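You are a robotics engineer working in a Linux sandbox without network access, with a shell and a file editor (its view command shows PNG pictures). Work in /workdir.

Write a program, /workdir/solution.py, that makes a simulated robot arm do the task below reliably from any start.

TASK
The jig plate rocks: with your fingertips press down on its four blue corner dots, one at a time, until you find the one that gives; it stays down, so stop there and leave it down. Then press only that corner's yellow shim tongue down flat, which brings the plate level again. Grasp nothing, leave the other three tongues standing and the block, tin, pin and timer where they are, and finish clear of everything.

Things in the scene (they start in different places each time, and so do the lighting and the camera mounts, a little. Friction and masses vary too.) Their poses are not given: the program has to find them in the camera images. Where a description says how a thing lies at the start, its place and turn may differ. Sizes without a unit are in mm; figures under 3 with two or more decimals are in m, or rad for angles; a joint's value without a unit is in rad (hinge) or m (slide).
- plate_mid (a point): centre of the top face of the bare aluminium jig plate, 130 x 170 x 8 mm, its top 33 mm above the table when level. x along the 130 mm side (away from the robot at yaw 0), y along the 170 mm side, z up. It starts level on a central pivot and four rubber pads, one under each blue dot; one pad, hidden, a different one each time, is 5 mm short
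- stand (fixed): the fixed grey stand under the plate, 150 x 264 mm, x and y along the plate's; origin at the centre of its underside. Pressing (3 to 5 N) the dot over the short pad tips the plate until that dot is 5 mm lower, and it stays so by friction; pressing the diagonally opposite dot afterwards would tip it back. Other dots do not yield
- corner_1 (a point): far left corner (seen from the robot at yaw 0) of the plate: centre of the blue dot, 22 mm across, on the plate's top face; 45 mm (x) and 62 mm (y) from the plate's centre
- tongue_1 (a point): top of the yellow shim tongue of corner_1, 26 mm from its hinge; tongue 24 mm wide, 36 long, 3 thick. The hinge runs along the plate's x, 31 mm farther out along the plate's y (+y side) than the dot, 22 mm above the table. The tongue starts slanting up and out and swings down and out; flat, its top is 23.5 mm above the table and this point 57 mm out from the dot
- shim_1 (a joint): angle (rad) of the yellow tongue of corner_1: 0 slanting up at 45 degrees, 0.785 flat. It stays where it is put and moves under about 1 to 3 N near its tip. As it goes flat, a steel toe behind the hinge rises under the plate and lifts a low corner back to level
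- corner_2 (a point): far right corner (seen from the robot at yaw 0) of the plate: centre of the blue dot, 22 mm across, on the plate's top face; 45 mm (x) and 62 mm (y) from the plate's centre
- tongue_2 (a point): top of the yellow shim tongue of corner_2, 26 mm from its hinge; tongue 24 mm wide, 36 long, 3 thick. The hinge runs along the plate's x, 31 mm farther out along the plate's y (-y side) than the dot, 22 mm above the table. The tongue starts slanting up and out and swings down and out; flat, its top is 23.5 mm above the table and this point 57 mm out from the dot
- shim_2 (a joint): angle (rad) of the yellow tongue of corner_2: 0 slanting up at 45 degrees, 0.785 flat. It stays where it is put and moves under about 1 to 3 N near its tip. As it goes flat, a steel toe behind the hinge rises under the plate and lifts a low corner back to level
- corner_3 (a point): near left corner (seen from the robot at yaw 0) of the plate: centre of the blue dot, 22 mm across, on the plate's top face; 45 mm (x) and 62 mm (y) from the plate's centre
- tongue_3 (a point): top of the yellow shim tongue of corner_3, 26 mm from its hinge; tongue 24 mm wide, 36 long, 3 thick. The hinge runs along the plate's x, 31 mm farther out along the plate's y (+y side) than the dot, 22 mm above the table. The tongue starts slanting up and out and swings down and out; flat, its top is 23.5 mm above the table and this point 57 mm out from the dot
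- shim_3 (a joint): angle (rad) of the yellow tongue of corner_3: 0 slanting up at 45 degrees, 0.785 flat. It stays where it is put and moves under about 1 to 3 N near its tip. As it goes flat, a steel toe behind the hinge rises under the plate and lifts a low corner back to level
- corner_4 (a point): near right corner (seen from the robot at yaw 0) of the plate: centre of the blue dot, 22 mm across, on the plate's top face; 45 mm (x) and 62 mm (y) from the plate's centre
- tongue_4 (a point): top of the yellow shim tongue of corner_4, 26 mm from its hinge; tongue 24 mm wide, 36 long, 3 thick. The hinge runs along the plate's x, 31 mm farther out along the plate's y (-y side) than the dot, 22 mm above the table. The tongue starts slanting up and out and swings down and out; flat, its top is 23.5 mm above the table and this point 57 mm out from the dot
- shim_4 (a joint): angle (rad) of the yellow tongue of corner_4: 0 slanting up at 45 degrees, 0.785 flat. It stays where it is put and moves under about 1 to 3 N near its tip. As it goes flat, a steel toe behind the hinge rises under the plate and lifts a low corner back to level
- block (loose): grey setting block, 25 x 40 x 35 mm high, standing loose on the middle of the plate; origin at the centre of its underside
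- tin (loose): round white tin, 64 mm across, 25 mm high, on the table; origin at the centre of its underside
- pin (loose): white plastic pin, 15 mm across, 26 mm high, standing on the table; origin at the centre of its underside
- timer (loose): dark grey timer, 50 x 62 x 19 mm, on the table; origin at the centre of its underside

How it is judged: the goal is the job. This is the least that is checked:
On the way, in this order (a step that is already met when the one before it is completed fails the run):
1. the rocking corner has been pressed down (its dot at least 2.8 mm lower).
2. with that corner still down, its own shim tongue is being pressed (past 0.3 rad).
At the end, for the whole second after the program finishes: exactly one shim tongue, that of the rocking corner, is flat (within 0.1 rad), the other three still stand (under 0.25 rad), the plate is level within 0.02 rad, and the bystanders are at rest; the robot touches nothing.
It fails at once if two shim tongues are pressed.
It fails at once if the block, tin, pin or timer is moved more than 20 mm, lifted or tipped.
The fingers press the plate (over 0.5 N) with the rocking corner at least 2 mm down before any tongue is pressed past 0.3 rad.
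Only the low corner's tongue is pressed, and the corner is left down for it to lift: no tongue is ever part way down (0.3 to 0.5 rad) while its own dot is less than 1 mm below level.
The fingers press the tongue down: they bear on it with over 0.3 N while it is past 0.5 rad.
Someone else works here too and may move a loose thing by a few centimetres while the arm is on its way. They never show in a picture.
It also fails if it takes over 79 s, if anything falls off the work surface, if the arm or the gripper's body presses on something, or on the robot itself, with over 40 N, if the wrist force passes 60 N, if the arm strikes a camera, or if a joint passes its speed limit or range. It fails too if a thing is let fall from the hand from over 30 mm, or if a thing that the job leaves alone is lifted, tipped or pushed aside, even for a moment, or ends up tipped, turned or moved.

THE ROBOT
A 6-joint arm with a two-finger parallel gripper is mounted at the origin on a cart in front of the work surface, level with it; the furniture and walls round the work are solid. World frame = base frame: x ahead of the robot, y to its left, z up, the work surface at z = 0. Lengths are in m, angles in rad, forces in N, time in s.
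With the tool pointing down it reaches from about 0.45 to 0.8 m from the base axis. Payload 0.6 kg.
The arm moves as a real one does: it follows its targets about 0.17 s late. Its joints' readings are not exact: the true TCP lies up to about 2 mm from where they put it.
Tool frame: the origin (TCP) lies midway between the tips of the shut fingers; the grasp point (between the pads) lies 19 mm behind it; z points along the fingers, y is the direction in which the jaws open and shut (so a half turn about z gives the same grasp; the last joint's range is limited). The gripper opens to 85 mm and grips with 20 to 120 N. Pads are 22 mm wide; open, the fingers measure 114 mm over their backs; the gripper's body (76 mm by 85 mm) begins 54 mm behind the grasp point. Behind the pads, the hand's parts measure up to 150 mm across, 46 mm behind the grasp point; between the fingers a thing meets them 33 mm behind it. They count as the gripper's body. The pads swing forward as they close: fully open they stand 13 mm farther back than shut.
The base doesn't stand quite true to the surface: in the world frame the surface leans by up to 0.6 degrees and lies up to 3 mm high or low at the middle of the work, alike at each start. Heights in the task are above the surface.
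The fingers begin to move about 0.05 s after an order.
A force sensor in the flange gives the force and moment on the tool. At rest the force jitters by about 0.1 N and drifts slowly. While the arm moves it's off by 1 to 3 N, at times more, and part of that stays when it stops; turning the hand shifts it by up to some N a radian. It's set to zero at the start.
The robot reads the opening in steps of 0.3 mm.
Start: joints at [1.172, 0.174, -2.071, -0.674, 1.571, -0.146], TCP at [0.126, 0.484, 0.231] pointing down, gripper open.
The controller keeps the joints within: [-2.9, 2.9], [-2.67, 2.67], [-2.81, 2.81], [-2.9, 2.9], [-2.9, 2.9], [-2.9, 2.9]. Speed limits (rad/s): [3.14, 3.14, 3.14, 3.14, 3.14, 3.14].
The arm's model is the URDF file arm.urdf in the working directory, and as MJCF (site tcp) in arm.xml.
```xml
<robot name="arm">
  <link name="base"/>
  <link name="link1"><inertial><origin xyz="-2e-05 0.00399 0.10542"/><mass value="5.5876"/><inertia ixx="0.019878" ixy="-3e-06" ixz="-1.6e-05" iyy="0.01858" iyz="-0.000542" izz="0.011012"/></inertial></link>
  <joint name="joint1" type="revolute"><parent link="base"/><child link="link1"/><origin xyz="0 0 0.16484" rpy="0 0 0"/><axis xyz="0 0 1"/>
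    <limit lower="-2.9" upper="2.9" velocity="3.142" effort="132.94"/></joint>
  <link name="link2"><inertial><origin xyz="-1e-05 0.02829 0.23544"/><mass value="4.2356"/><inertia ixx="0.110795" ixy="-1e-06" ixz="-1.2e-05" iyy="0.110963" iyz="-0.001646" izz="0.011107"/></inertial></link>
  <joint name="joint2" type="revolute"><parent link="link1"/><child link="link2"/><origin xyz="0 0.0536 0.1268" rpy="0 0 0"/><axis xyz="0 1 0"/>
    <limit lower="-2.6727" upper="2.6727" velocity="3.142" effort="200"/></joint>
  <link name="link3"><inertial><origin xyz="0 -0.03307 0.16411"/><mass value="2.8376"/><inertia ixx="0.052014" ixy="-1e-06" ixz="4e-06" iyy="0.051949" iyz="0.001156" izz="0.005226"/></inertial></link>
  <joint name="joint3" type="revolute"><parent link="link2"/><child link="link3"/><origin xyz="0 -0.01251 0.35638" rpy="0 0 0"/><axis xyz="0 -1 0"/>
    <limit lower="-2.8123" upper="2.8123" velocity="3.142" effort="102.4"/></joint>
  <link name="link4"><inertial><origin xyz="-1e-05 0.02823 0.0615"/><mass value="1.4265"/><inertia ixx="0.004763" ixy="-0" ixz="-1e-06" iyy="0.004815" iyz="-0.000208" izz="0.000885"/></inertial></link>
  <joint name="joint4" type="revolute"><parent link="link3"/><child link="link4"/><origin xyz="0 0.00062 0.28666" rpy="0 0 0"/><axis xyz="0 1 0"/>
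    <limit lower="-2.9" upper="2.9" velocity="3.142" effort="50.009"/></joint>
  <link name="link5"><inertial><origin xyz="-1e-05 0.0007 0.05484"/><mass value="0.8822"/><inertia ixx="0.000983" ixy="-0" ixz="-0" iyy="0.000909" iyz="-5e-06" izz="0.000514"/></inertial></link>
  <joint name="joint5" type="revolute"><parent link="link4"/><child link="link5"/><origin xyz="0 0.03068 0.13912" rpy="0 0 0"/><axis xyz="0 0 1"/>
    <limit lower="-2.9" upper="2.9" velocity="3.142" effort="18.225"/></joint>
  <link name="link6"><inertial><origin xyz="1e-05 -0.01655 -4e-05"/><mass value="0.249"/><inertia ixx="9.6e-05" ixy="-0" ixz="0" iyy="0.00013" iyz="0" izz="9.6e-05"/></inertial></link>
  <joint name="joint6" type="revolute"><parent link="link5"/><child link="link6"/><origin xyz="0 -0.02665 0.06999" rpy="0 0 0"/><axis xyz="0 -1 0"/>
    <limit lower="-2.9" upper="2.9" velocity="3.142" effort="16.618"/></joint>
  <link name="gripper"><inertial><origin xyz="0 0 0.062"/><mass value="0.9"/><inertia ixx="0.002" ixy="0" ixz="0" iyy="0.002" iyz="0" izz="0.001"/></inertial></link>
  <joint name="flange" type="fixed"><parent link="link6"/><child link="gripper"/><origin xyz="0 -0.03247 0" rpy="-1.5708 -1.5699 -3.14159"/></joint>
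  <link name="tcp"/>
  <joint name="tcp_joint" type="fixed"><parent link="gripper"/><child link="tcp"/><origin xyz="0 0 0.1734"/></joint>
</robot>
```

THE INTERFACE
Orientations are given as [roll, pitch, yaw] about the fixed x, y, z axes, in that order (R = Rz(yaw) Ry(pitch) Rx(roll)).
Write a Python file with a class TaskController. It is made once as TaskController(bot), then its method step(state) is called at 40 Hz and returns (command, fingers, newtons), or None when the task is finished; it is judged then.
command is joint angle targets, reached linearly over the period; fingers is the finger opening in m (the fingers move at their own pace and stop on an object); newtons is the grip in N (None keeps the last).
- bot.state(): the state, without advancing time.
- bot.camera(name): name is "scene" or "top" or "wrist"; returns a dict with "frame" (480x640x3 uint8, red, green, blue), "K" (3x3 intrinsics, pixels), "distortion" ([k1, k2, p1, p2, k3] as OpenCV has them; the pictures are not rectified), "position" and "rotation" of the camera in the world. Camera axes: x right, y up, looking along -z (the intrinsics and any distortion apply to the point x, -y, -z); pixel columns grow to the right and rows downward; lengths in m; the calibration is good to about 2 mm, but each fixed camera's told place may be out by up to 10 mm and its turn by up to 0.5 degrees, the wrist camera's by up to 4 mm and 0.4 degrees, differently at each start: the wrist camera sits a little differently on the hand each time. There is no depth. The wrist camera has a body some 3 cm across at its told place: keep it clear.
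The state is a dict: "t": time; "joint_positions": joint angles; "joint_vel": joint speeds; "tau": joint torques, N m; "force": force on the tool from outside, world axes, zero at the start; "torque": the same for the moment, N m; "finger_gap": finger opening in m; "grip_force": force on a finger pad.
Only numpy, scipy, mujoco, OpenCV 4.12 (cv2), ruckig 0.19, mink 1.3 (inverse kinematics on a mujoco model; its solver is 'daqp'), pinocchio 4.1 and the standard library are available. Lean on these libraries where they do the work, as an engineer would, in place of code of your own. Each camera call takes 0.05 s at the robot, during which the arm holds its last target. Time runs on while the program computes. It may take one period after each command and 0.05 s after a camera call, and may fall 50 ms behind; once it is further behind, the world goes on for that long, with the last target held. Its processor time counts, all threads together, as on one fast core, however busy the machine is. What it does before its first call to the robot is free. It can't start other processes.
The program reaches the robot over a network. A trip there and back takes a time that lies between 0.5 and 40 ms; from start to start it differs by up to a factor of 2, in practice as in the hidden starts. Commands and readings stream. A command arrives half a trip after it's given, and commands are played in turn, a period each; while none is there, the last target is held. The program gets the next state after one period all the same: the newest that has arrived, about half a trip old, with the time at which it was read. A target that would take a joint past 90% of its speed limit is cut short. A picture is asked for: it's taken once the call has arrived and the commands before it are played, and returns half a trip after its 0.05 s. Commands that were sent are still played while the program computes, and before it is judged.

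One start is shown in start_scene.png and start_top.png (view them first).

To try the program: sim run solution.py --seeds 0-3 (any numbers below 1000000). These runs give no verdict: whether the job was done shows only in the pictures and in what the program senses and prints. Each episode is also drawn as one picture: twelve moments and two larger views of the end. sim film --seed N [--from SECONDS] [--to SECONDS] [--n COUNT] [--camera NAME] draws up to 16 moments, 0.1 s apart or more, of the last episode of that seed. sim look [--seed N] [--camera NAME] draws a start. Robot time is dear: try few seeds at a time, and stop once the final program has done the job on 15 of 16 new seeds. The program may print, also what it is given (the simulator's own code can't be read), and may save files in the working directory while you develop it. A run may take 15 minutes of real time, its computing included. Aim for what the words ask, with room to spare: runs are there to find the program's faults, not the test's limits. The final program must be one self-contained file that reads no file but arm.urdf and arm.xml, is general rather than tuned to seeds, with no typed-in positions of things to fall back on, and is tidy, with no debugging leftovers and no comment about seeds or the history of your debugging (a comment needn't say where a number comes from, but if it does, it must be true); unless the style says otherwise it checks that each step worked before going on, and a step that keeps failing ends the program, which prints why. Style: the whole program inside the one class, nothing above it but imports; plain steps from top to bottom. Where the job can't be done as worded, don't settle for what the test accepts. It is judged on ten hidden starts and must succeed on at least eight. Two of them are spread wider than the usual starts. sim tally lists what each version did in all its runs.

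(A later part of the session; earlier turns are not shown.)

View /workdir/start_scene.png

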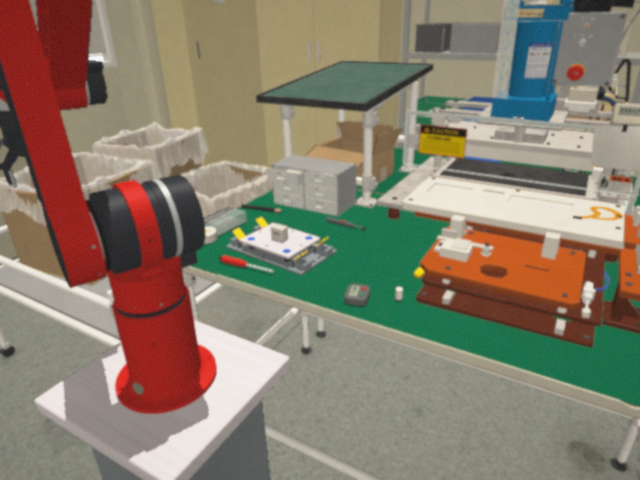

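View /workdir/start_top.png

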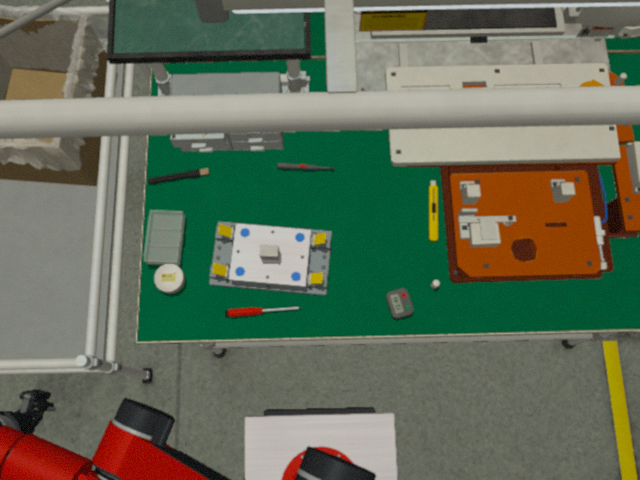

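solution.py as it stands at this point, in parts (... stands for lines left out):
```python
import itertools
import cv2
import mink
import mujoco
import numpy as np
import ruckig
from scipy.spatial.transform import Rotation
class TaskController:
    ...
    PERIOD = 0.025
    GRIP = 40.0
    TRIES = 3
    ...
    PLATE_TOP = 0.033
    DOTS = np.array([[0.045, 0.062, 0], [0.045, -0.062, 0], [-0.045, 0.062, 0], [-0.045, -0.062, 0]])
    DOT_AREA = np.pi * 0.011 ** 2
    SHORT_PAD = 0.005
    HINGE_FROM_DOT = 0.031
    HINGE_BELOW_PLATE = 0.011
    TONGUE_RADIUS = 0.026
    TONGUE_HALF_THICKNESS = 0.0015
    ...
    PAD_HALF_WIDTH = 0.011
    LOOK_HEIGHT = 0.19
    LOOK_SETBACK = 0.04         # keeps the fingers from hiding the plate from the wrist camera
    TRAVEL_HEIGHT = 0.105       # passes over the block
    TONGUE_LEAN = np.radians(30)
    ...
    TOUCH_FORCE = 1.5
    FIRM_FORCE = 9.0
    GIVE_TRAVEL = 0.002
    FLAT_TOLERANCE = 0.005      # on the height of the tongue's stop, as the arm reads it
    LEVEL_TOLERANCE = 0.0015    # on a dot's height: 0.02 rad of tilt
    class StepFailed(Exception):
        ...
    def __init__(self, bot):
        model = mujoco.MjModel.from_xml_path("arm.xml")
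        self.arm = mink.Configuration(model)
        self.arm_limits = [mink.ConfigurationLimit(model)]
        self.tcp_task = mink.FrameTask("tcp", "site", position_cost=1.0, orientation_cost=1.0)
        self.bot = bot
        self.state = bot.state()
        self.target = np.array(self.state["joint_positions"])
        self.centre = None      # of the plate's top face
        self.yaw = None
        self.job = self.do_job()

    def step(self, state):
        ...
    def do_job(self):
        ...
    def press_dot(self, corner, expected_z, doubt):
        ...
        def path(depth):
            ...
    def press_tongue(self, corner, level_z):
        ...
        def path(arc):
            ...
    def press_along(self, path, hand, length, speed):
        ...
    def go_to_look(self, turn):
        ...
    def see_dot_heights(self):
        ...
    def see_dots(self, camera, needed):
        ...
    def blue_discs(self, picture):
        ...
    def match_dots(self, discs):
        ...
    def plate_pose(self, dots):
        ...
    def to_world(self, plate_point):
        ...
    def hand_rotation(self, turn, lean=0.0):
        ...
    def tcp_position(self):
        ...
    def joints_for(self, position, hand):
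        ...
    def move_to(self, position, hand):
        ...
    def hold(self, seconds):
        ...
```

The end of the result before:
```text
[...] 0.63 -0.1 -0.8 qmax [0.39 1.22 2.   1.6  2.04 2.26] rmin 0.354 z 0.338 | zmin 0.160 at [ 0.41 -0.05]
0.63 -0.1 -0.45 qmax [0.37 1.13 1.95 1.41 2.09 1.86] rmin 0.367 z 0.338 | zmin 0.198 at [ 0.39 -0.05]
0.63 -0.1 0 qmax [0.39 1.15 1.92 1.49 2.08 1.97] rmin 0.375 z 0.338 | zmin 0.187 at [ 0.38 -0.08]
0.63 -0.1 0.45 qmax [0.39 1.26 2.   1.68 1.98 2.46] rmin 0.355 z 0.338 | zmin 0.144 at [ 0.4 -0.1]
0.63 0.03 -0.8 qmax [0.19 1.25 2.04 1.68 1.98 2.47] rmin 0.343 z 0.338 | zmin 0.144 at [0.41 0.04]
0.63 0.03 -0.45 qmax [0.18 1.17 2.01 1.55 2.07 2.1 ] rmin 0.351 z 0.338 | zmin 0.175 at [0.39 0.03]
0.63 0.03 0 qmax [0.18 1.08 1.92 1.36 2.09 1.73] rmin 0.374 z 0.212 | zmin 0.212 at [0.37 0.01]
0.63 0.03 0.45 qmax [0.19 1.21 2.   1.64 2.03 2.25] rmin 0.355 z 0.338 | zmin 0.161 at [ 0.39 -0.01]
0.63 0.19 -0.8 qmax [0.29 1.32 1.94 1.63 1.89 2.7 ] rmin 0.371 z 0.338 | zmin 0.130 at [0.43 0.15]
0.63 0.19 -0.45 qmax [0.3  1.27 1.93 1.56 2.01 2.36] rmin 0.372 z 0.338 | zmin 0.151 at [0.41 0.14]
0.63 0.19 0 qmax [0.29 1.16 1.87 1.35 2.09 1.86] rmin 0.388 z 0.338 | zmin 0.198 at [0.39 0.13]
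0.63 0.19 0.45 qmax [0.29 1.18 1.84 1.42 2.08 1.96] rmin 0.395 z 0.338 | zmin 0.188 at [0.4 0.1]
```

```bash
cd /workdir; sim run dev.py --seeds 4,10,16,19,21,5 2>&1
```

```text
seed 4: ran (33.22 s)
  peaks (forces smoothed over 0.04 s; joint_speed as a share of its limit): {'wrist_N': 12.99, 'joint_speed': 0.57}
  printed:
       h [ 0.2  -1.28  1.28 -0.2 ]
       press t 9.5-16.5 z_end 27.5 peak 11.9
    Corner 1 moved 4.4 mm under the fingers.
       h [-4.2  -1.41  1.41  4.2 ]
    It is seen 4.4 mm low.
       press t 21.1-28.6 z_end 26.0 peak 11.7
       h [-0.46 -1.21  1.21  0.46]
    Tongue 1 stopped -1.8 mm from its flat height under 11.7 N; the corner is seen 0.7 mm low.
    Done: the tongue is flat and the plate is level.
    d/run_476_-34.pkl 0.03
seed 10: ran (52.99 s)
  peaks (forces smoothed over 0.04 s; joint_speed as a share of its limit): {'wrist_N': 16.74, 'joint_speed': 0.57}
  printed:
       h [-0.42 -0.4   0.4   0.42]
       press t 9.4-14.5 z_end 31.5 peak 12.4
    Corner 1 moved 0.1 mm under the fingers.
       press t 17.1-20.8 z_end 32.0 peak 13.3
    Corner 3 moved 0.1 mm under the fingers.
       press t 23.6-27.6 z_end 31.6 peak 14.2
    Corner 4 moved 0.2 mm under the fingers.
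       press t 30.3-36.2 z_end 26.8 peak 11.6
    Corner 2 moved 4.3 mm under the fingers.
       h [-0.14 -5.36  5.36  0.14]
    It is seen 5.0 mm low.
       press t 40.7-48.4 z_end 24.8 peak 11.1
       h [-0.3  -0.95  0.95  0.3 ]
    Tongue 2 stopped -2.3 mm from its flat height under 11.1 N; the corner is seen 0.5 mm low.
    Done: the tongue is flat and the plate is level.
    d/run_515_-23.pkl -0.43
seed 16: ran (40.36 s)
  peaks (forces smoothed over 0.04 s; joint_speed as a share of its limit): {'wrist_N': 16.58, 'joint_speed': 0.57}
  printed:
       h [-0.41 -0.62  0.62  0.41]
       press t 9.5-14.7 z_end 31.5 peak 12.8
    Corner 1 moved 0.1 mm under the fingers.
       press t 17.4-23.1 z_end 27.4 peak 12.1
    Corner 3 moved 4.5 mm under the fingers.
       h [-0.54  3.9  -3.9   0.54]
    It is seen 4.5 mm low.
       press t 27.7-35.4 z_end 26.0 peak 11.4
       h [-0.69  0.2  -0.2   0.69]
    Tongue 3 stopped -1.9 mm from its flat height under 11.4 N; the corner is seen 0.8 mm low.
    Done: the tongue is flat and the plate is level.
    d/run_479_-58.pkl -0.21
seed 19: ran (33.18 s)
  peaks (forces smoothed over 0.04 s; joint_speed as a share of its limit): {'wrist_N': 11.91, 'joint_speed': 0.57}
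  printed:
       h [-0.23 -0.05  0.05  0.23]
       press t 9.0-16.0 z_end 27.8 peak 10.8
    Corner 1 moved 4.3 mm under the fingers.
       h [-4.57 -0.06  0.06  4.57]
    It is seen 4.3 mm low.
       press t 20.5-28.5 z_end 25.9 peak 10.6
       h [-0.67 -0.29  0.29  0.67]
    Tongue 1 stopped -2.3 mm from its flat height under 10.6 N; the corner is seen 0.4 mm low.
    Done: the tongue is flat and the plate is level.
    d/run_543_117.pkl -0.6
seed 21: ran (39.18 s)
  peaks (forces smoothed over 0.04 s; joint_speed as a share of its limit): {'wrist_N': 15.03, 'joint_speed': 0.57}
  printed:
       h [-0.48 -0.15  0.15  0.48]
       press t 9.1-14.0 z_end 32.4 peak 11.9
    Corner 1 moved 0.1 mm under the fingers.
       press t 16.6-22.3 z_end 28.4 peak 11.6
    Corner 3 moved 4.5 mm under the fingers.
       h [-0.37  4.23 -4.23  0.37]
    It is seen 4.4 mm low.
       press t 26.6-34.5 z_end 26.8 peak 10.3
       h [-0.44  0.42 -0.42  0.44]
    Tongue 3 stopped -2.1 mm from its flat height under 10.3 N; the corner is seen 0.6 mm low.
    Done: the tongue is flat and the plate is level.
    d/run_523_127.pkl -0.25
seed 5: ran (39.23 s)
  peaks (forces smoothed over 0.04 s; joint_speed as a share of its limit): {'wrist_N': 15.69, 'joint_speed': 0.57}
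  printed:
       h [ 0.22 -0.69  0.69 -0.22]
       press t 9.3-14.4 z_end 31.6 peak 12.5
    Corner 1 moved 0.1 mm under the fingers.
       press t 17.0-22.7 z_end 27.3 peak 12.2
    Corner 3 moved 4.5 mm under the fingers.
       h [-0.06  3.76 -3.76  0.06]
    It is seen 4.5 mm low.
       press t 27.2-34.6 z_end 26.1 peak 11.5
       h [ 0.14 -0.06  0.06 -0.14]
    Tongue 3 stopped -1.7 mm from its flat height under 11.5 N; the corner is seen 0.6 mm low.
    Done: the tongue is flat and the plate is level.
    d/run_590_-13.pkl 0.16
seed 4 drawn, picture: /workdir/pics/film_35_4.png
seed 5 drawn, picture: /workdir/pics/film_35_5.png
seed 10 drawn, picture: /workdir/pics/film_35_10.png
seed 16 drawn, picture: /workdir/pics/film_35_16.png
seed 19 drawn, picture: /workdir/pics/film_35_19.png
seed 21 drawn, picture: /workdir/pics/film_35_21.png
6 run
```

```bash
cd /workdir; cat > ba.py <<'E'
import pickle,numpy as np,cv2,sys
rows=[]
for f in sys.argv[1:]:
    pr,pics,log=pickle.load(open(f,'rb'))
    im=[c['frame'][:,:,::-1] for n,c,s in pics if n=='wrist']
    rows.append(np.hstack([im[k][:360,40:560] for k in (2,-4,-2,-1)]))
cv2.imwrite('m.png',np.vstack(rows))
E
python ba.py d/run_476_-34.pkl d/run_515_-23.pkl d/run_479_-58.pkl d/run_543_117.pkl d/run_523_127.pkl d/run_590_-13.pkl
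```

View /workdir/m.png

View /workdir/pics/film_35_16.png

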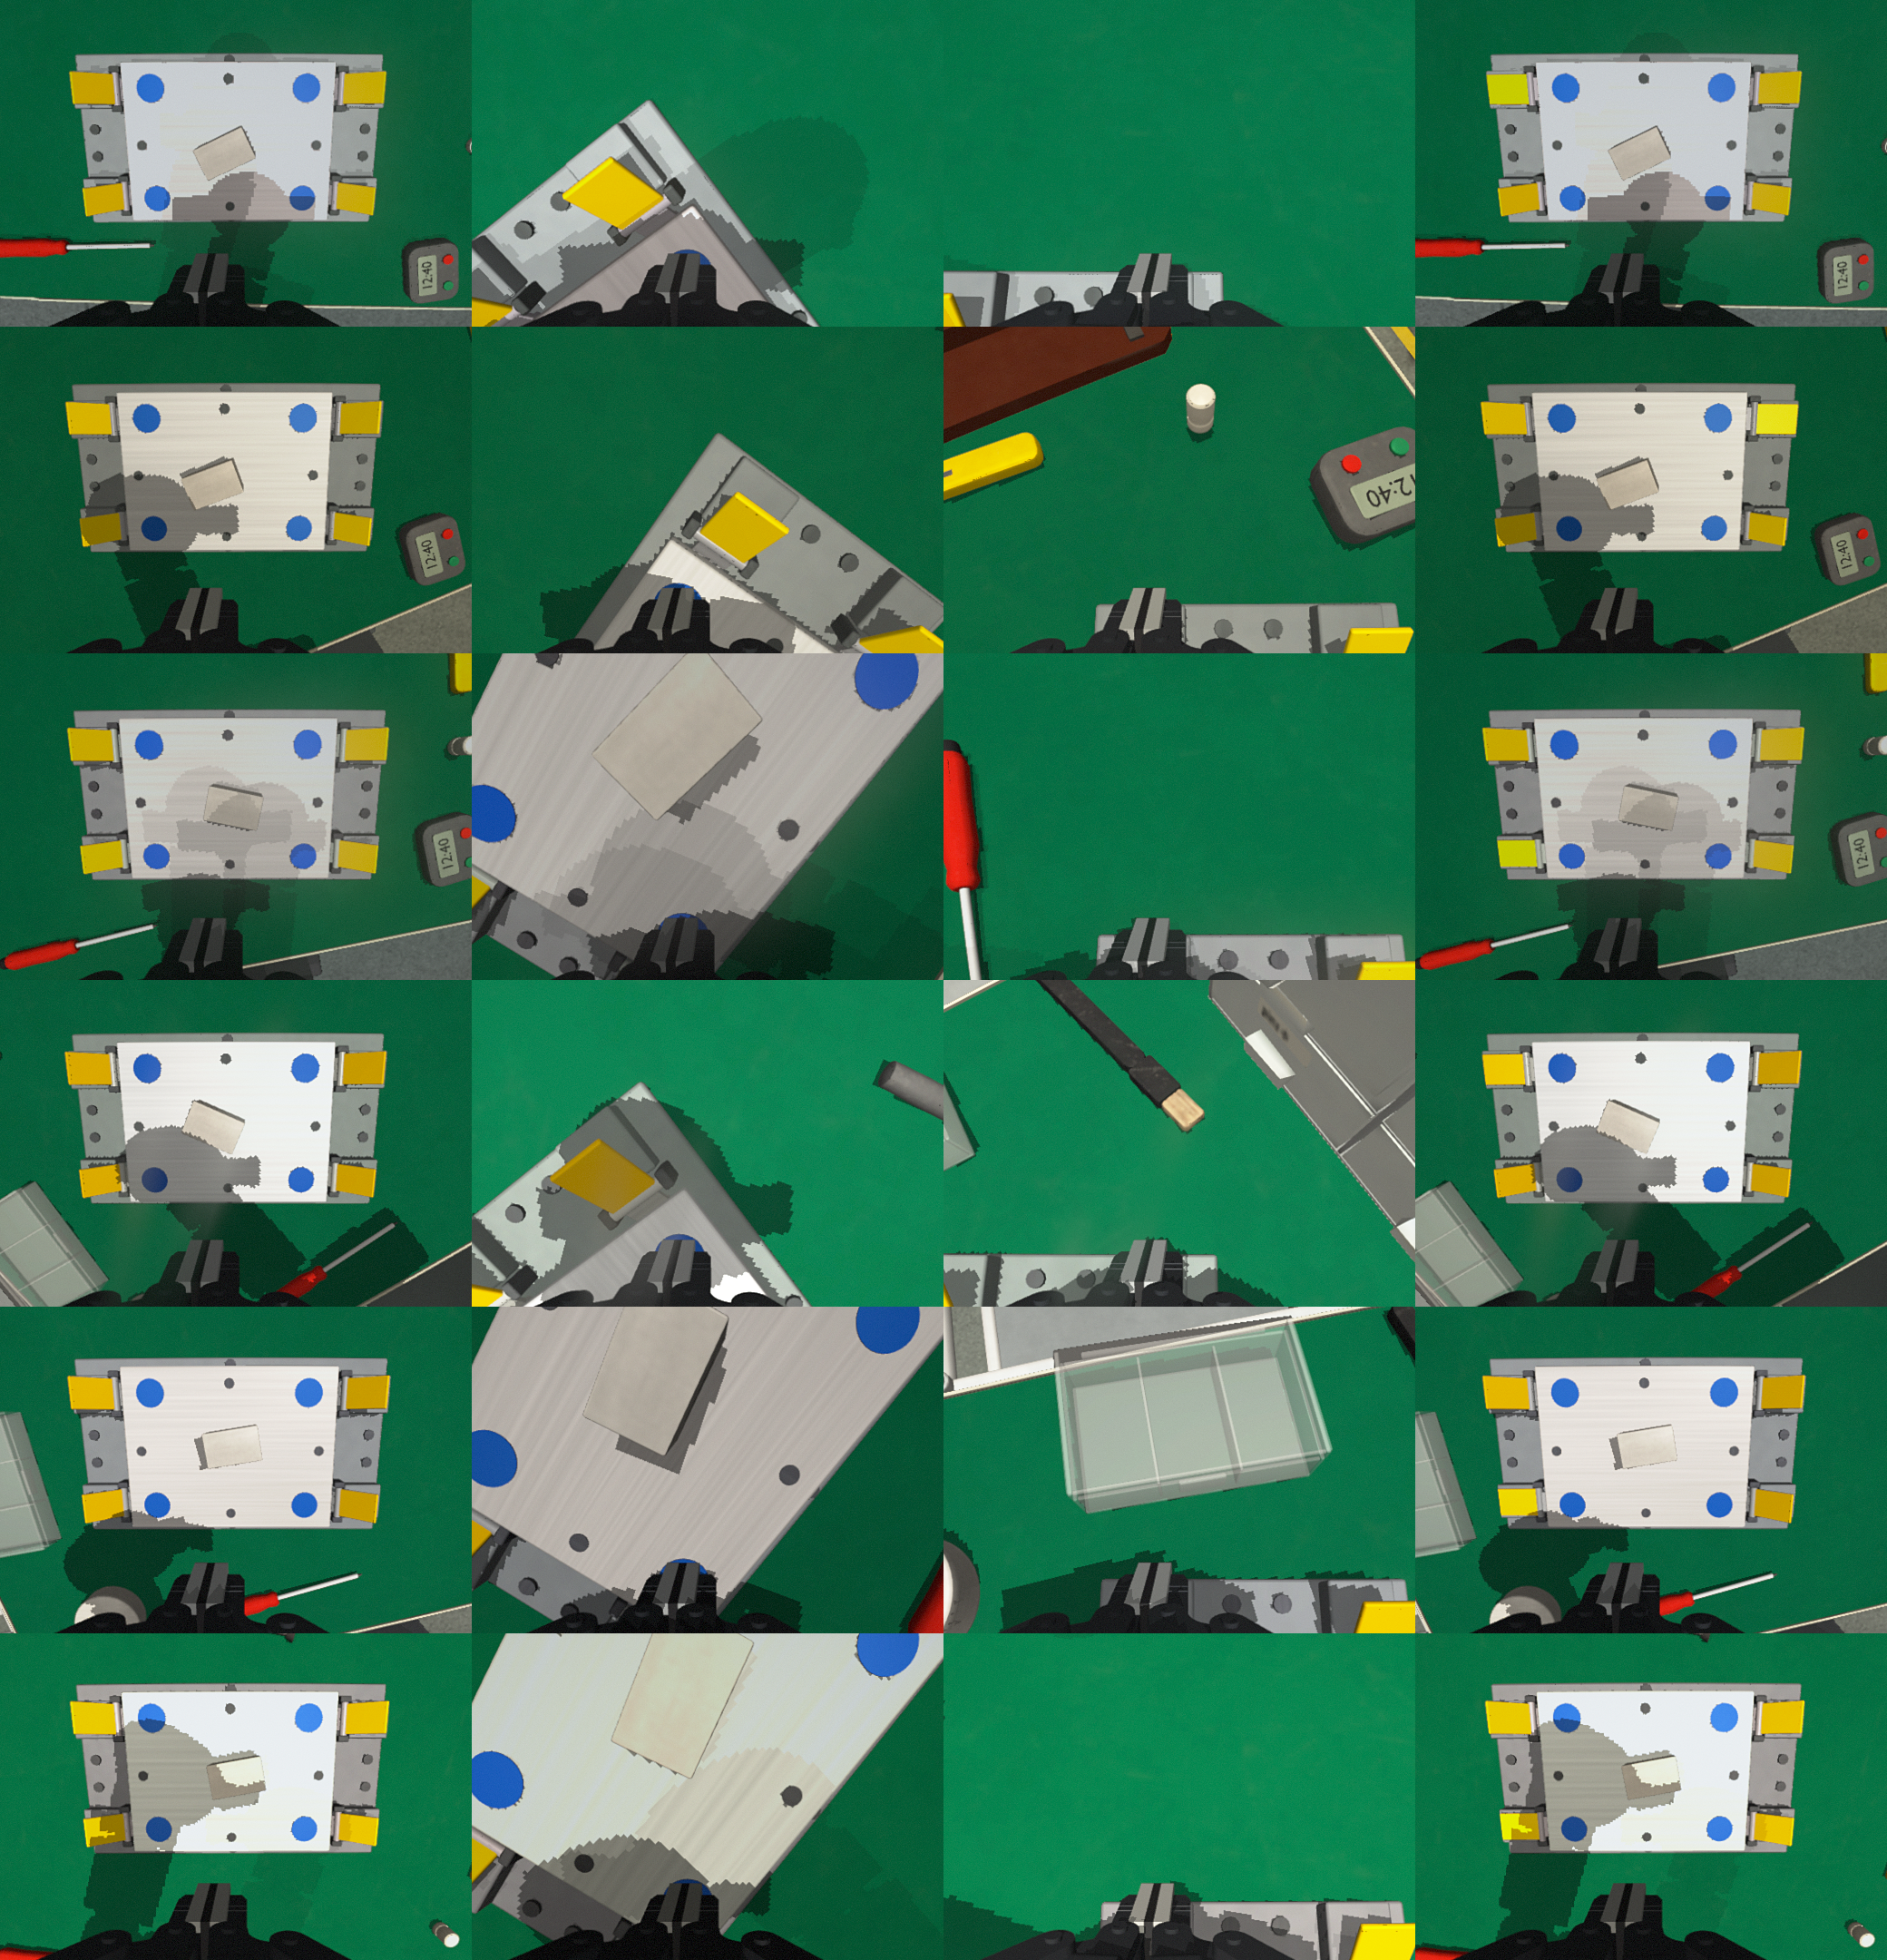

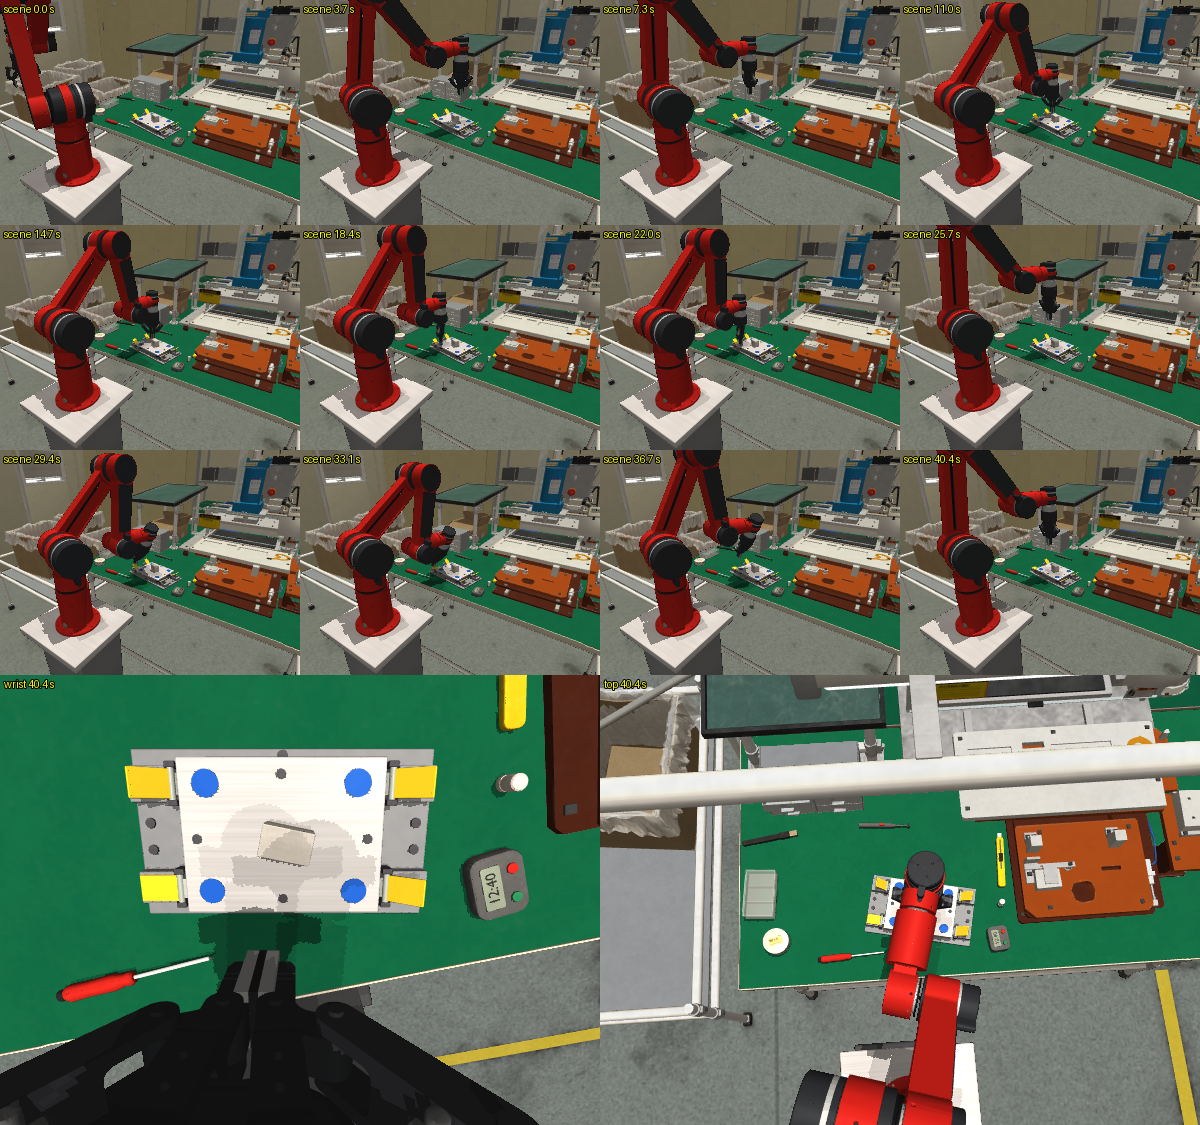

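```bash
cd /workdir; cat > col.py <<'E'
import pickle,glob,numpy as np,cv2
from scipy.spatial.transform import Rotation as Ro
from solution import TaskController as T
t=T.__new__(T);out={'top':[],'wrist':[]}
pics=[('top',pickle.load(open(f,'rb'))[0]) for f in glob.glob('d/top_*')]
for f in glob.glob('d/run_*'): pics+=[(n,c) for n,c,_ in pickle.load(open(f,'rb'))[1] if c['position'][2]>.3]
for n,c in pics:
    d=t.match_dots(t.blue_discs(c))
    if len(d)<4: print('only',len(d),n)
    for p in d.values():
        v=Ro.from_euler('xyz',c['rotation']).inv().apply(p-c['position'])*[1,-1,-1]
        u=cv2.projectPoints(v[None],np.zeros(3),np.zeros(3),c['K'],c['distortion'])[0].ravel().round().astype(int)
        r,g,b=c['frame'][u[1]-1:u[1]+2,u[0]-1:u[0]+2].reshape(-1,3).mean(0);out[n].append(((b-5)/r,(b-5)/g,b))
for n in out: print(n,len(out[n]),np.percentile(out[n],[0,2,50,100],axis=0).round(2))
E
python col.py
```

```text
top 128 [[  2.74   1.48 147.  ]
 [  2.95   1.49 147.5 ]
 [  4.82   1.67 170.67]
 [ 14.76   1.86 189.56]]
wrist 164 [[  2.24   1.48  87.22]
 [  2.33   1.55  95.17]
 [  3.73   1.76 197.33]
 [  7.12   2.01 241.67]]
```

```bash
cd /workdir; python - <<'E'
s=open('solution.py').read()
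s=s.replace("        self.yaw = None\n","        self.yaw = None\n        self.camera_position = None     # at the latest picture\n")
s=s.replace("        self.centre = None      # of","        self.centre = None              # of")
open('solution.py','w').write(s)
E
sim run solution.py --seeds 1000-1007 2>&1
```

```text
seed 1000: ran (39.38 s, 0.25 s of it while the program computed)
  peaks (forces smoothed over 0.04 s; joint_speed as a share of its limit): {'wrist_N': 13.4, 'joint_speed': 0.57}
  printed:
    Corner 1 moved 0.1 mm under the fingers.
    Corner 3 moved 4.5 mm under the fingers.
    It is seen 4.7 mm low.
    Tongue 3 stopped -1.9 mm from its flat height under 11.1 N; the corner is seen 0.9 mm low.
    Done: the tongue is flat and the plate is level.
seed 1001: ran (39.08 s, 0.11 s of it while the program computed)
  peaks (forces smoothed over 0.04 s; joint_speed as a share of its limit): {'wrist_N': 15.13, 'joint_speed': 0.57}
  printed:
    Corner 1 moved 0.1 mm under the fingers.
    Corner 3 moved 4.5 mm under the fingers.
    It is seen 4.7 mm low.
    Tongue 3 stopped -1.5 mm from its flat height under 11.7 N; the corner is seen 0.7 mm low.
    Done: the tongue is flat and the plate is level.
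seed 1002: ran (47.06 s, 0.13 s of it while the program computed)
  peaks (forces smoothed over 0.04 s; joint_speed as a share of its limit): {'wrist_N': 17.29, 'joint_speed': 0.57}
  printed:
    Corner 1 moved 0.2 mm under the fingers.
    Corner 3 moved 0.2 mm under the fingers.
    Corner 4 moved 4.4 mm under the fingers.
    It is seen 4.4 mm low.
    Tongue 4 stopped -2.6 mm from its flat height under 11.0 N; the corner is seen 0.8 mm low.
    Done: the tongue is flat and the plate is level.
seed 1003: ran (53.09 s, 0.23 s of it while the program computed)
  peaks (forces smoothed over 0.04 s; joint_speed as a share of its limit): {'wrist_N': 16.01, 'joint_speed': 0.57}
  printed:
    Corner 1 moved 0.1 mm under the fingers.
    Corner 3 moved 0.1 mm under the fingers.
    Corner 4 moved 0.2 mm under the fingers.
    Corner 2 moved 4.4 mm under the fingers.
    It is seen 4.5 mm low.
    Tongue 2 stopped -2.6 mm from its flat height under 10.6 N; the corner is seen 0.6 mm low.
    Done: the tongue is flat and the plate is level.
seed 1004: ran (33.14 s)
  peaks (forces smoothed over 0.04 s; joint_speed as a share of its limit): {'wrist_N': 13.31, 'joint_speed': 0.57}
  printed:
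    Corner 1 moved 4.3 mm under the fingers.
    It is seen 4.6 mm low.
    Tongue 1 stopped -1.8 mm from its flat height under 11.2 N; the corner is seen 0.7 mm low.
    Done: the tongue is flat and the plate is level.
seed 1005: ran (46.53 s)
  peaks (forces smoothed over 0.04 s; joint_speed as a share of its limit): {'wrist_N': 17.3, 'joint_speed': 0.57}
  printed:
    Corner 1 moved 0.1 mm under the fingers.
    Corner 3 moved 0.2 mm under the fingers.
    Corner 4 moved 4.4 mm under the fingers.
    It is seen 4.7 mm low.
    Tongue 4 stopped -2.7 mm from its flat height under 11.0 N; the corner is seen 0.5 mm low.
    Done: the tongue is flat and the plate is level.
seed 1006: ran (52.67 s, 0.07 s of it while the program computed)
  peaks (forces smoothed over 0.04 s; joint_speed as a share of its limit): {'wrist_N': 16.85, 'joint_speed': 0.57}
  printed:
    Corner 1 moved 0.1 mm under the fingers.
    Corner 3 moved 0.1 mm under the fingers.
    Corner 4 moved 0.1 mm under the fingers.
    Corner 2 moved 4.3 mm under the fingers.
    It is seen 4.6 mm low.
    Tongue 2 stopped -2.5 mm from its flat height under 10.8 N; the corner is seen 0.7 mm low.
    Done: the tongue is flat and the plate is level.
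seed 1007: ran (33.58 s, 0.13 s of it while the program computed)
  peaks (forces smoothed over 0.04 s; joint_speed as a share of its limit): {'wrist_N': 12.24, 'joint_speed': 0.57}
  printed:
    Corner 1 moved 4.4 mm under the fingers.
    It is seen 4.8 mm low.
    Tongue 1 stopped -2.1 mm from its flat height under 11.1 N; the corner is seen 0.5 mm low.
    Done: the tongue is flat and the plate is level.
seed 1000 drawn, picture: /workdir/pics/film_43_1000.png
seed 1001 drawn, picture: /workdir/pics/film_43_1001.png
seed 1002 drawn, picture: /workdir/pics/film_43_1002.png
seed 1003 drawn, picture: /workdir/pics/film_43_1003.png
seed 1004 drawn, picture: /workdir/pics/film_43_1004.png
seed 1005 drawn, picture: /workdir/pics/film_43_1005.png
seed 1006 drawn, picture: /workdir/pics/film_43_1006.png
seed 1007 drawn, picture: /workdir/pics/film_43_1007.png
8 run
```

```bash
cd /workdir; sim run solution.py --seeds 1008-1015 2>&1 | grep -v "printed"; python - <<'E'
import cv2,glob,numpy as np
im=[]
for s in range(1000,1016):
    f=cv2.imread(glob.glob(f'pics/film_*_{s}.png')[0]);c=f[705:945,70:510].copy();cv2.putText(c,str(s),(2,14),0,.5,(255,255,255));im.append(c)
cv2.imwrite('m.png',np.vstack([np.hstack(im[i:i+4]) for i in range(0,16,4)]))
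E
```

View /workdir/m.png

```text
seed 1008: ran (53.39 s, 0.17 s of it while the program computed)
  peaks (forces smoothed over 0.04 s; joint_speed as a share of its limit): {'wrist_N': 17.07, 'joint_speed': 0.57}
    Corner 1 moved 0.1 mm under the fingers.
    Corner 3 moved 0.2 mm under the fingers.
    Corner 4 moved 0.2 mm under the fingers.
    Corner 2 moved 4.3 mm under the fingers.
    It is seen 4.6 mm low.
    Tongue 2 stopped -2.8 mm from its flat height under 10.7 N; the corner is seen 0.5 mm low.
    Done: the tongue is flat and the plate is level.
seed 1009: ran (52.72 s, 0.08 s of it while the program computed)
  peaks (forces smoothed over 0.04 s; joint_speed as a share of its limit): {'wrist_N': 17.46, 'joint_speed': 0.57}
    Corner 1 moved 0.1 mm under the fingers.
    Corner 3 moved 0.1 mm under the fingers.
    Corner 4 moved 0.1 mm under the fingers.
    Corner 2 moved 4.3 mm under the fingers.
    It is seen 4.7 mm low.
    Tongue 2 stopped -2.5 mm from its flat height under 11.1 N; the corner is seen 0.5 mm low.
    Done: the tongue is flat and the plate is level.
seed 1010: ran (32.57 s, 0.17 s of it while the program computed)
  peaks (forces smoothed over 0.04 s; joint_speed as a share of its limit): {'wrist_N': 13.47, 'joint_speed': 0.57}
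    Corner 1 moved 4.5 mm under the fingers.
    It is seen 4.4 mm low.
    Tongue 1 stopped -1.6 mm from its flat height under 11.9 N; the corner is seen 0.7 mm low.
    Done: the tongue is flat and the plate is level.
seed 1011: ran (52.74 s, 0.16 s of it while the program computed)
  peaks (forces smoothed over 0.04 s; joint_speed as a share of its limit): {'wrist_N': 15.29, 'joint_speed': 0.57}
    Corner 1 moved 0.1 mm under the fingers.
    Corner 3 moved 0.1 mm under the fingers.
    Corner 4 moved 0.2 mm under the fingers.
    Corner 2 moved 4.3 mm under the fingers.
    It is seen 4.7 mm low.
    Tongue 2 stopped -2.6 mm from its flat height under 11.2 N; the corner is seen 0.6 mm low.
    Done: the tongue is flat and the plate is level.
seed 1012: ran (39.71 s)
  peaks (forces smoothed over 0.04 s; joint_speed as a share of its limit): {'wrist_N': 13.63, 'joint_speed': 0.57}
    Corner 1 moved 0.1 mm under the fingers.
    Corner 3 moved 4.4 mm under the fingers.
    It is seen 4.4 mm low.
    Tongue 3 stopped -2.0 mm from its flat height under 10.6 N; the corner is seen 0.5 mm low.
    Done: the tongue is flat and the plate is level.
seed 1013: ran (46.68 s)
  peaks (forces smoothed over 0.04 s; joint_speed as a share of its limit): {'wrist_N': 17.29, 'joint_speed': 0.57}
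    Corner 1 moved 0.2 mm under the fingers.
    Corner 3 moved 0.1 mm under the fingers.
    Corner 4 moved 4.4 mm under the fingers.
    It is seen 4.5 mm low.
    Tongue 4 stopped -2.7 mm from its flat height under 11.0 N; the corner is seen 0.5 mm low.
    Done: the tongue is flat and the plate is level.
seed 1014: ran (52.85 s)
  peaks (forces smoothed over 0.04 s; joint_speed as a share of its limit): {'wrist_N': 16.52, 'joint_speed': 0.57}
    Corner 1 moved 0.1 mm under the fingers.
    Corner 3 moved 0.2 mm under the fingers.
    Corner 4 moved 0.1 mm under the fingers.
    Corner 2 moved 4.3 mm under the fingers.
    It is seen 4.3 mm low.
    Tongue 2 stopped -2.6 mm from its flat height under 11.0 N; the corner is seen 0.4 mm low.
    Done: the tongue is flat and the plate is level.
seed 1015: ran (46.7 s)
  peaks (forces smoothed over 0.04 s; joint_speed as a share of its limit): {'wrist_N': 15.93, 'joint_speed': 0.57}
    Corner 1 moved 0.1 mm under the fingers.
    Corner 3 moved 0.2 mm under the fingers.
    Corner 4 moved 4.5 mm under the fingers.
    It is seen 4.8 mm low.
    Tongue 4 stopped -2.7 mm from its flat height under 11.0 N; the corner is seen 0.7 mm low.
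    Done: the tongue is flat and the plate is level.
seed 1008 drawn, picture: /workdir/pics/film_51_1008.png
seed 1009 drawn, picture: /workdir/pics/film_51_1009.png
seed 1010 drawn, picture: /workdir/pics/film_51_1010.png
seed 1011 drawn, picture: /workdir/pics/film_51_1011.png
seed 1012 drawn, picture: /workdir/pics/film_51_1012.png
seed 1013 drawn, picture: /workdir/pics/film_51_1013.png
seed 1014 drawn, picture: /workdir/pics/film_51_1014.png
seed 1015 drawn, picture: /workdir/pics/film_51_1015.png
8 run
```

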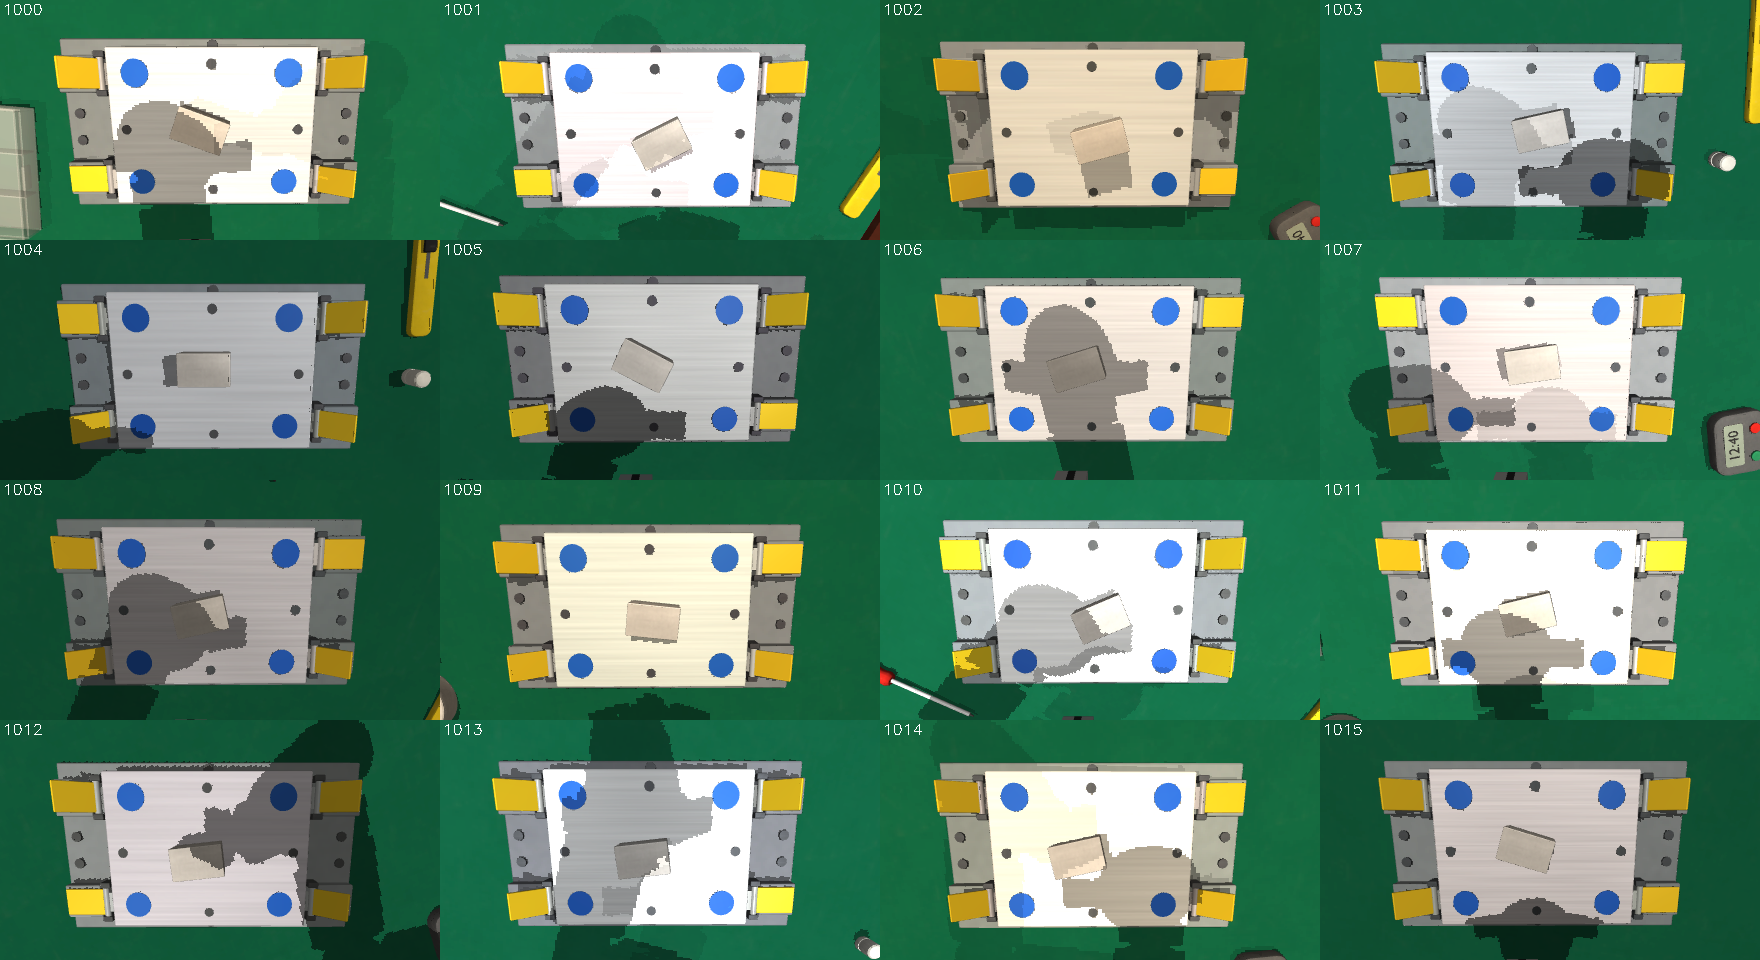

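```bash
cd /workdir; python - <<'E'
import cv2,glob,numpy as np,subprocess
im=[]
for s in range(1000,1016):
    p=subprocess.run(['sim','look','--seed',str(s),'--camera','top'],capture_output=True,text=True).stdout.split()[-1]
    a=cv2.resize(cv2.imread(p),(600,450));b=cv2.imread(glob.glob(f'pics/film_*_{s}.png')[0])[675:1125,600:1200]
    c=np.vstack([a[150:340,90:480],b[150:340,90:480]]);cv2.putText(c,str(s),(2,14),0,.5,(255,255,255));im.append(c)
cv2.imwrite('m.png',np.vstack([np.hstack(im[i:i+4]) for i in range(0,16,4)]))
E
sim tally | tail -30; cat solution.py | sed -n 60,110p
```

View /workdir/m.png

```text
version 1, probe.py: 1 runs, on seeds 1; peak wrist force 0 N, highest fall 0 mm, largest shift of a thing to be left alone 0 mm
version 2, ex.py: 1 runs, on seeds 1; peak wrist force 20 N, highest fall 0 mm, largest shift of a thing to be left alone 0 mm
version 3, probe.py: 24 runs, on seeds 2-25; peak wrist force 0 N, highest fall 0 mm, largest shift of a thing to be left alone 0 mm
version 4, probe.py: 1 runs, on seeds 3; peak wrist force 1 N, highest fall 0 mm, largest shift of a thing to be left alone 0 mm
version 5, dev.py: 1 runs, on seeds 1; peak wrist force 14 N, highest fall 0 mm, largest shift of a thing to be left alone 0 mm
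version 6, dev2.py: 1 runs, on seeds 3; peak wrist force 12 N, highest fall 0 mm, largest shift of a thing to be left alone 0 mm
version 7, dev.py: 6 runs, on seeds 4-5,10,16,19,21; peak wrist force 17 N, highest fall 0 mm, largest shift of a thing to be left alone 0 mm
version 8, solution.py as it stands: 16 runs, on seeds 1000-1015; peak wrist force 18 N, highest fall 0 mm, largest shift of a thing to be left alone 0 mm
        self.job = self.do_job()

    def step(self, state):
        self.state = state
        try:
            self.target = next(self.job)
        except StopIteration:
            return None
        except self.StepFailed as reason:
            print(f"Stopped: {reason}")
            return None
        return self.target, 0.0, self.GRIP

    # ---------------------------------------------------------------- the job

    def do_job(self):
        # 1. Find the plate roughly, from the top camera.
        dots = yield from self.see_dots("top", needed=3)
        self.centre, self.yaw = self.plate_pose(dots)

        # 2. Find it closely. The wrist camera's mounting error cancels between opposite views.
        poses = []
        for turn in (np.pi / 2, -np.pi / 2):
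            yield from self.go_to_look(turn)
            dots = yield from self.see_dots("wrist", needed=3)
            poses.append(self.plate_pose(dots))
        self.centre = np.mean([centre for centre, _ in poses], axis=0)
        self.yaw = np.mean([yaw for _, yaw in poses])
        level_heights = yield from self.see_dot_heights()

        # 3. Press the dots one at a time until one gives and is seen to stay down.
        touch_z, doubt = self.PLATE_TOP, 0.010
        for corner in (0, 2, 3, 1) * 2:
            touch_z, travel = yield from self.press_dot(corner, touch_z, doubt)
            doubt = 0.006
            print(f"Corner {corner + 1} moved {travel * 1e3:.1f} mm under the fingers.")
            if travel > self.GIVE_TRAVEL:
                drops = level_heights - (yield from self.see_dot_heights())
                print(f"It is seen {drops[corner] * 1e3:.1f} mm low.")
                if drops[corner] > self.SHORT_PAD / 2:
                    break
        else:
            raise self.StepFailed("no corner gave and stayed down in two rounds of the dots")

        # 4. Press that corner's tongue flat, rise clear and see that the plate is level.
        for _ in range(self.TRIES):
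            miss, force = yield from self.press_tongue(corner, touch_z)
            drops = level_heights - (yield from self.see_dot_heights())
            print(f"Tongue {corner + 1} stopped {miss * 1e3:+.1f} mm from its flat height under {force:.1f} N; "
                  f"the corner is seen {drops[corner] * 1e3:.1f} mm low.")
            flat = force >= self.FIRM_FORCE and abs(miss) < self.FLAT_TOLERANCE
```

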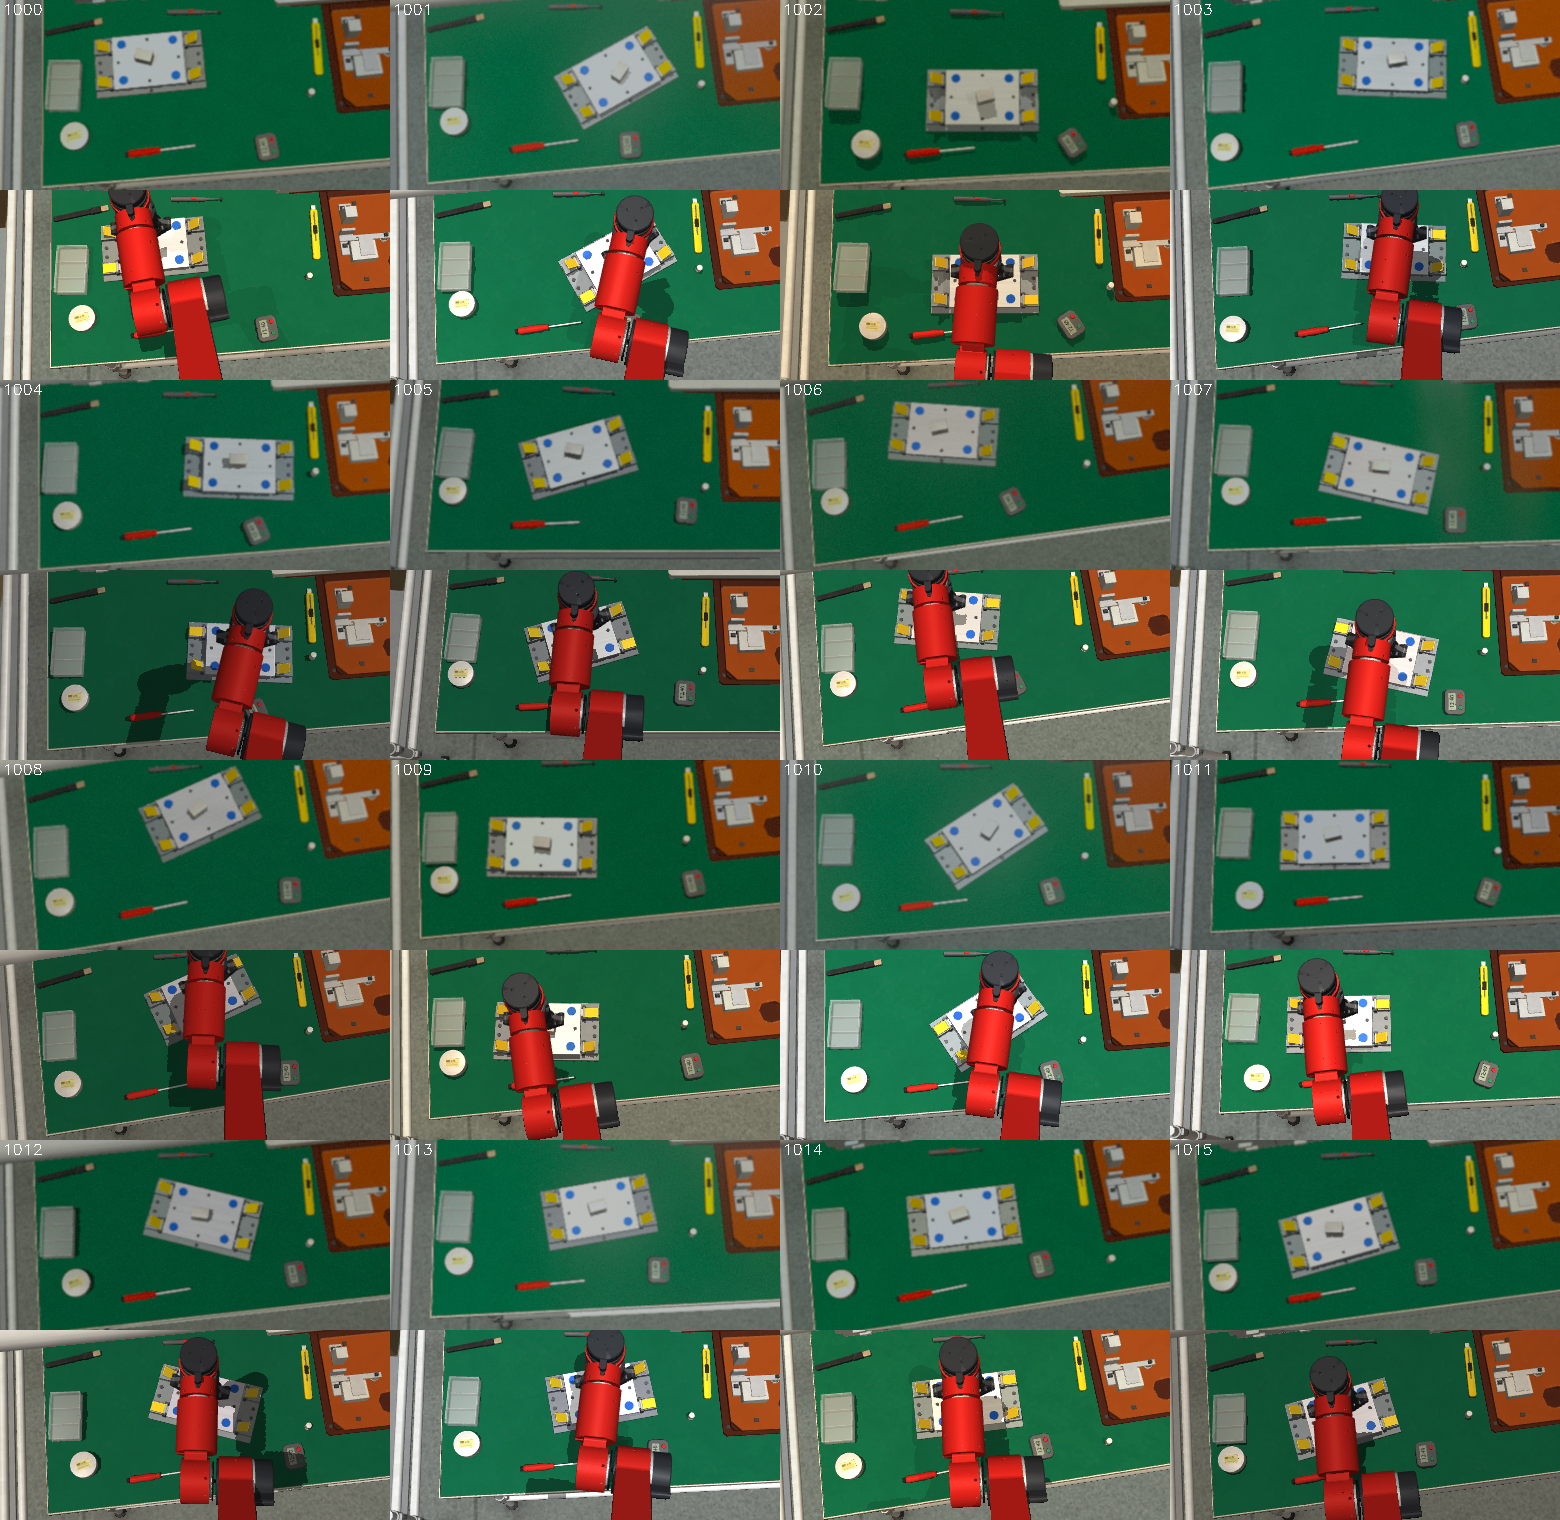

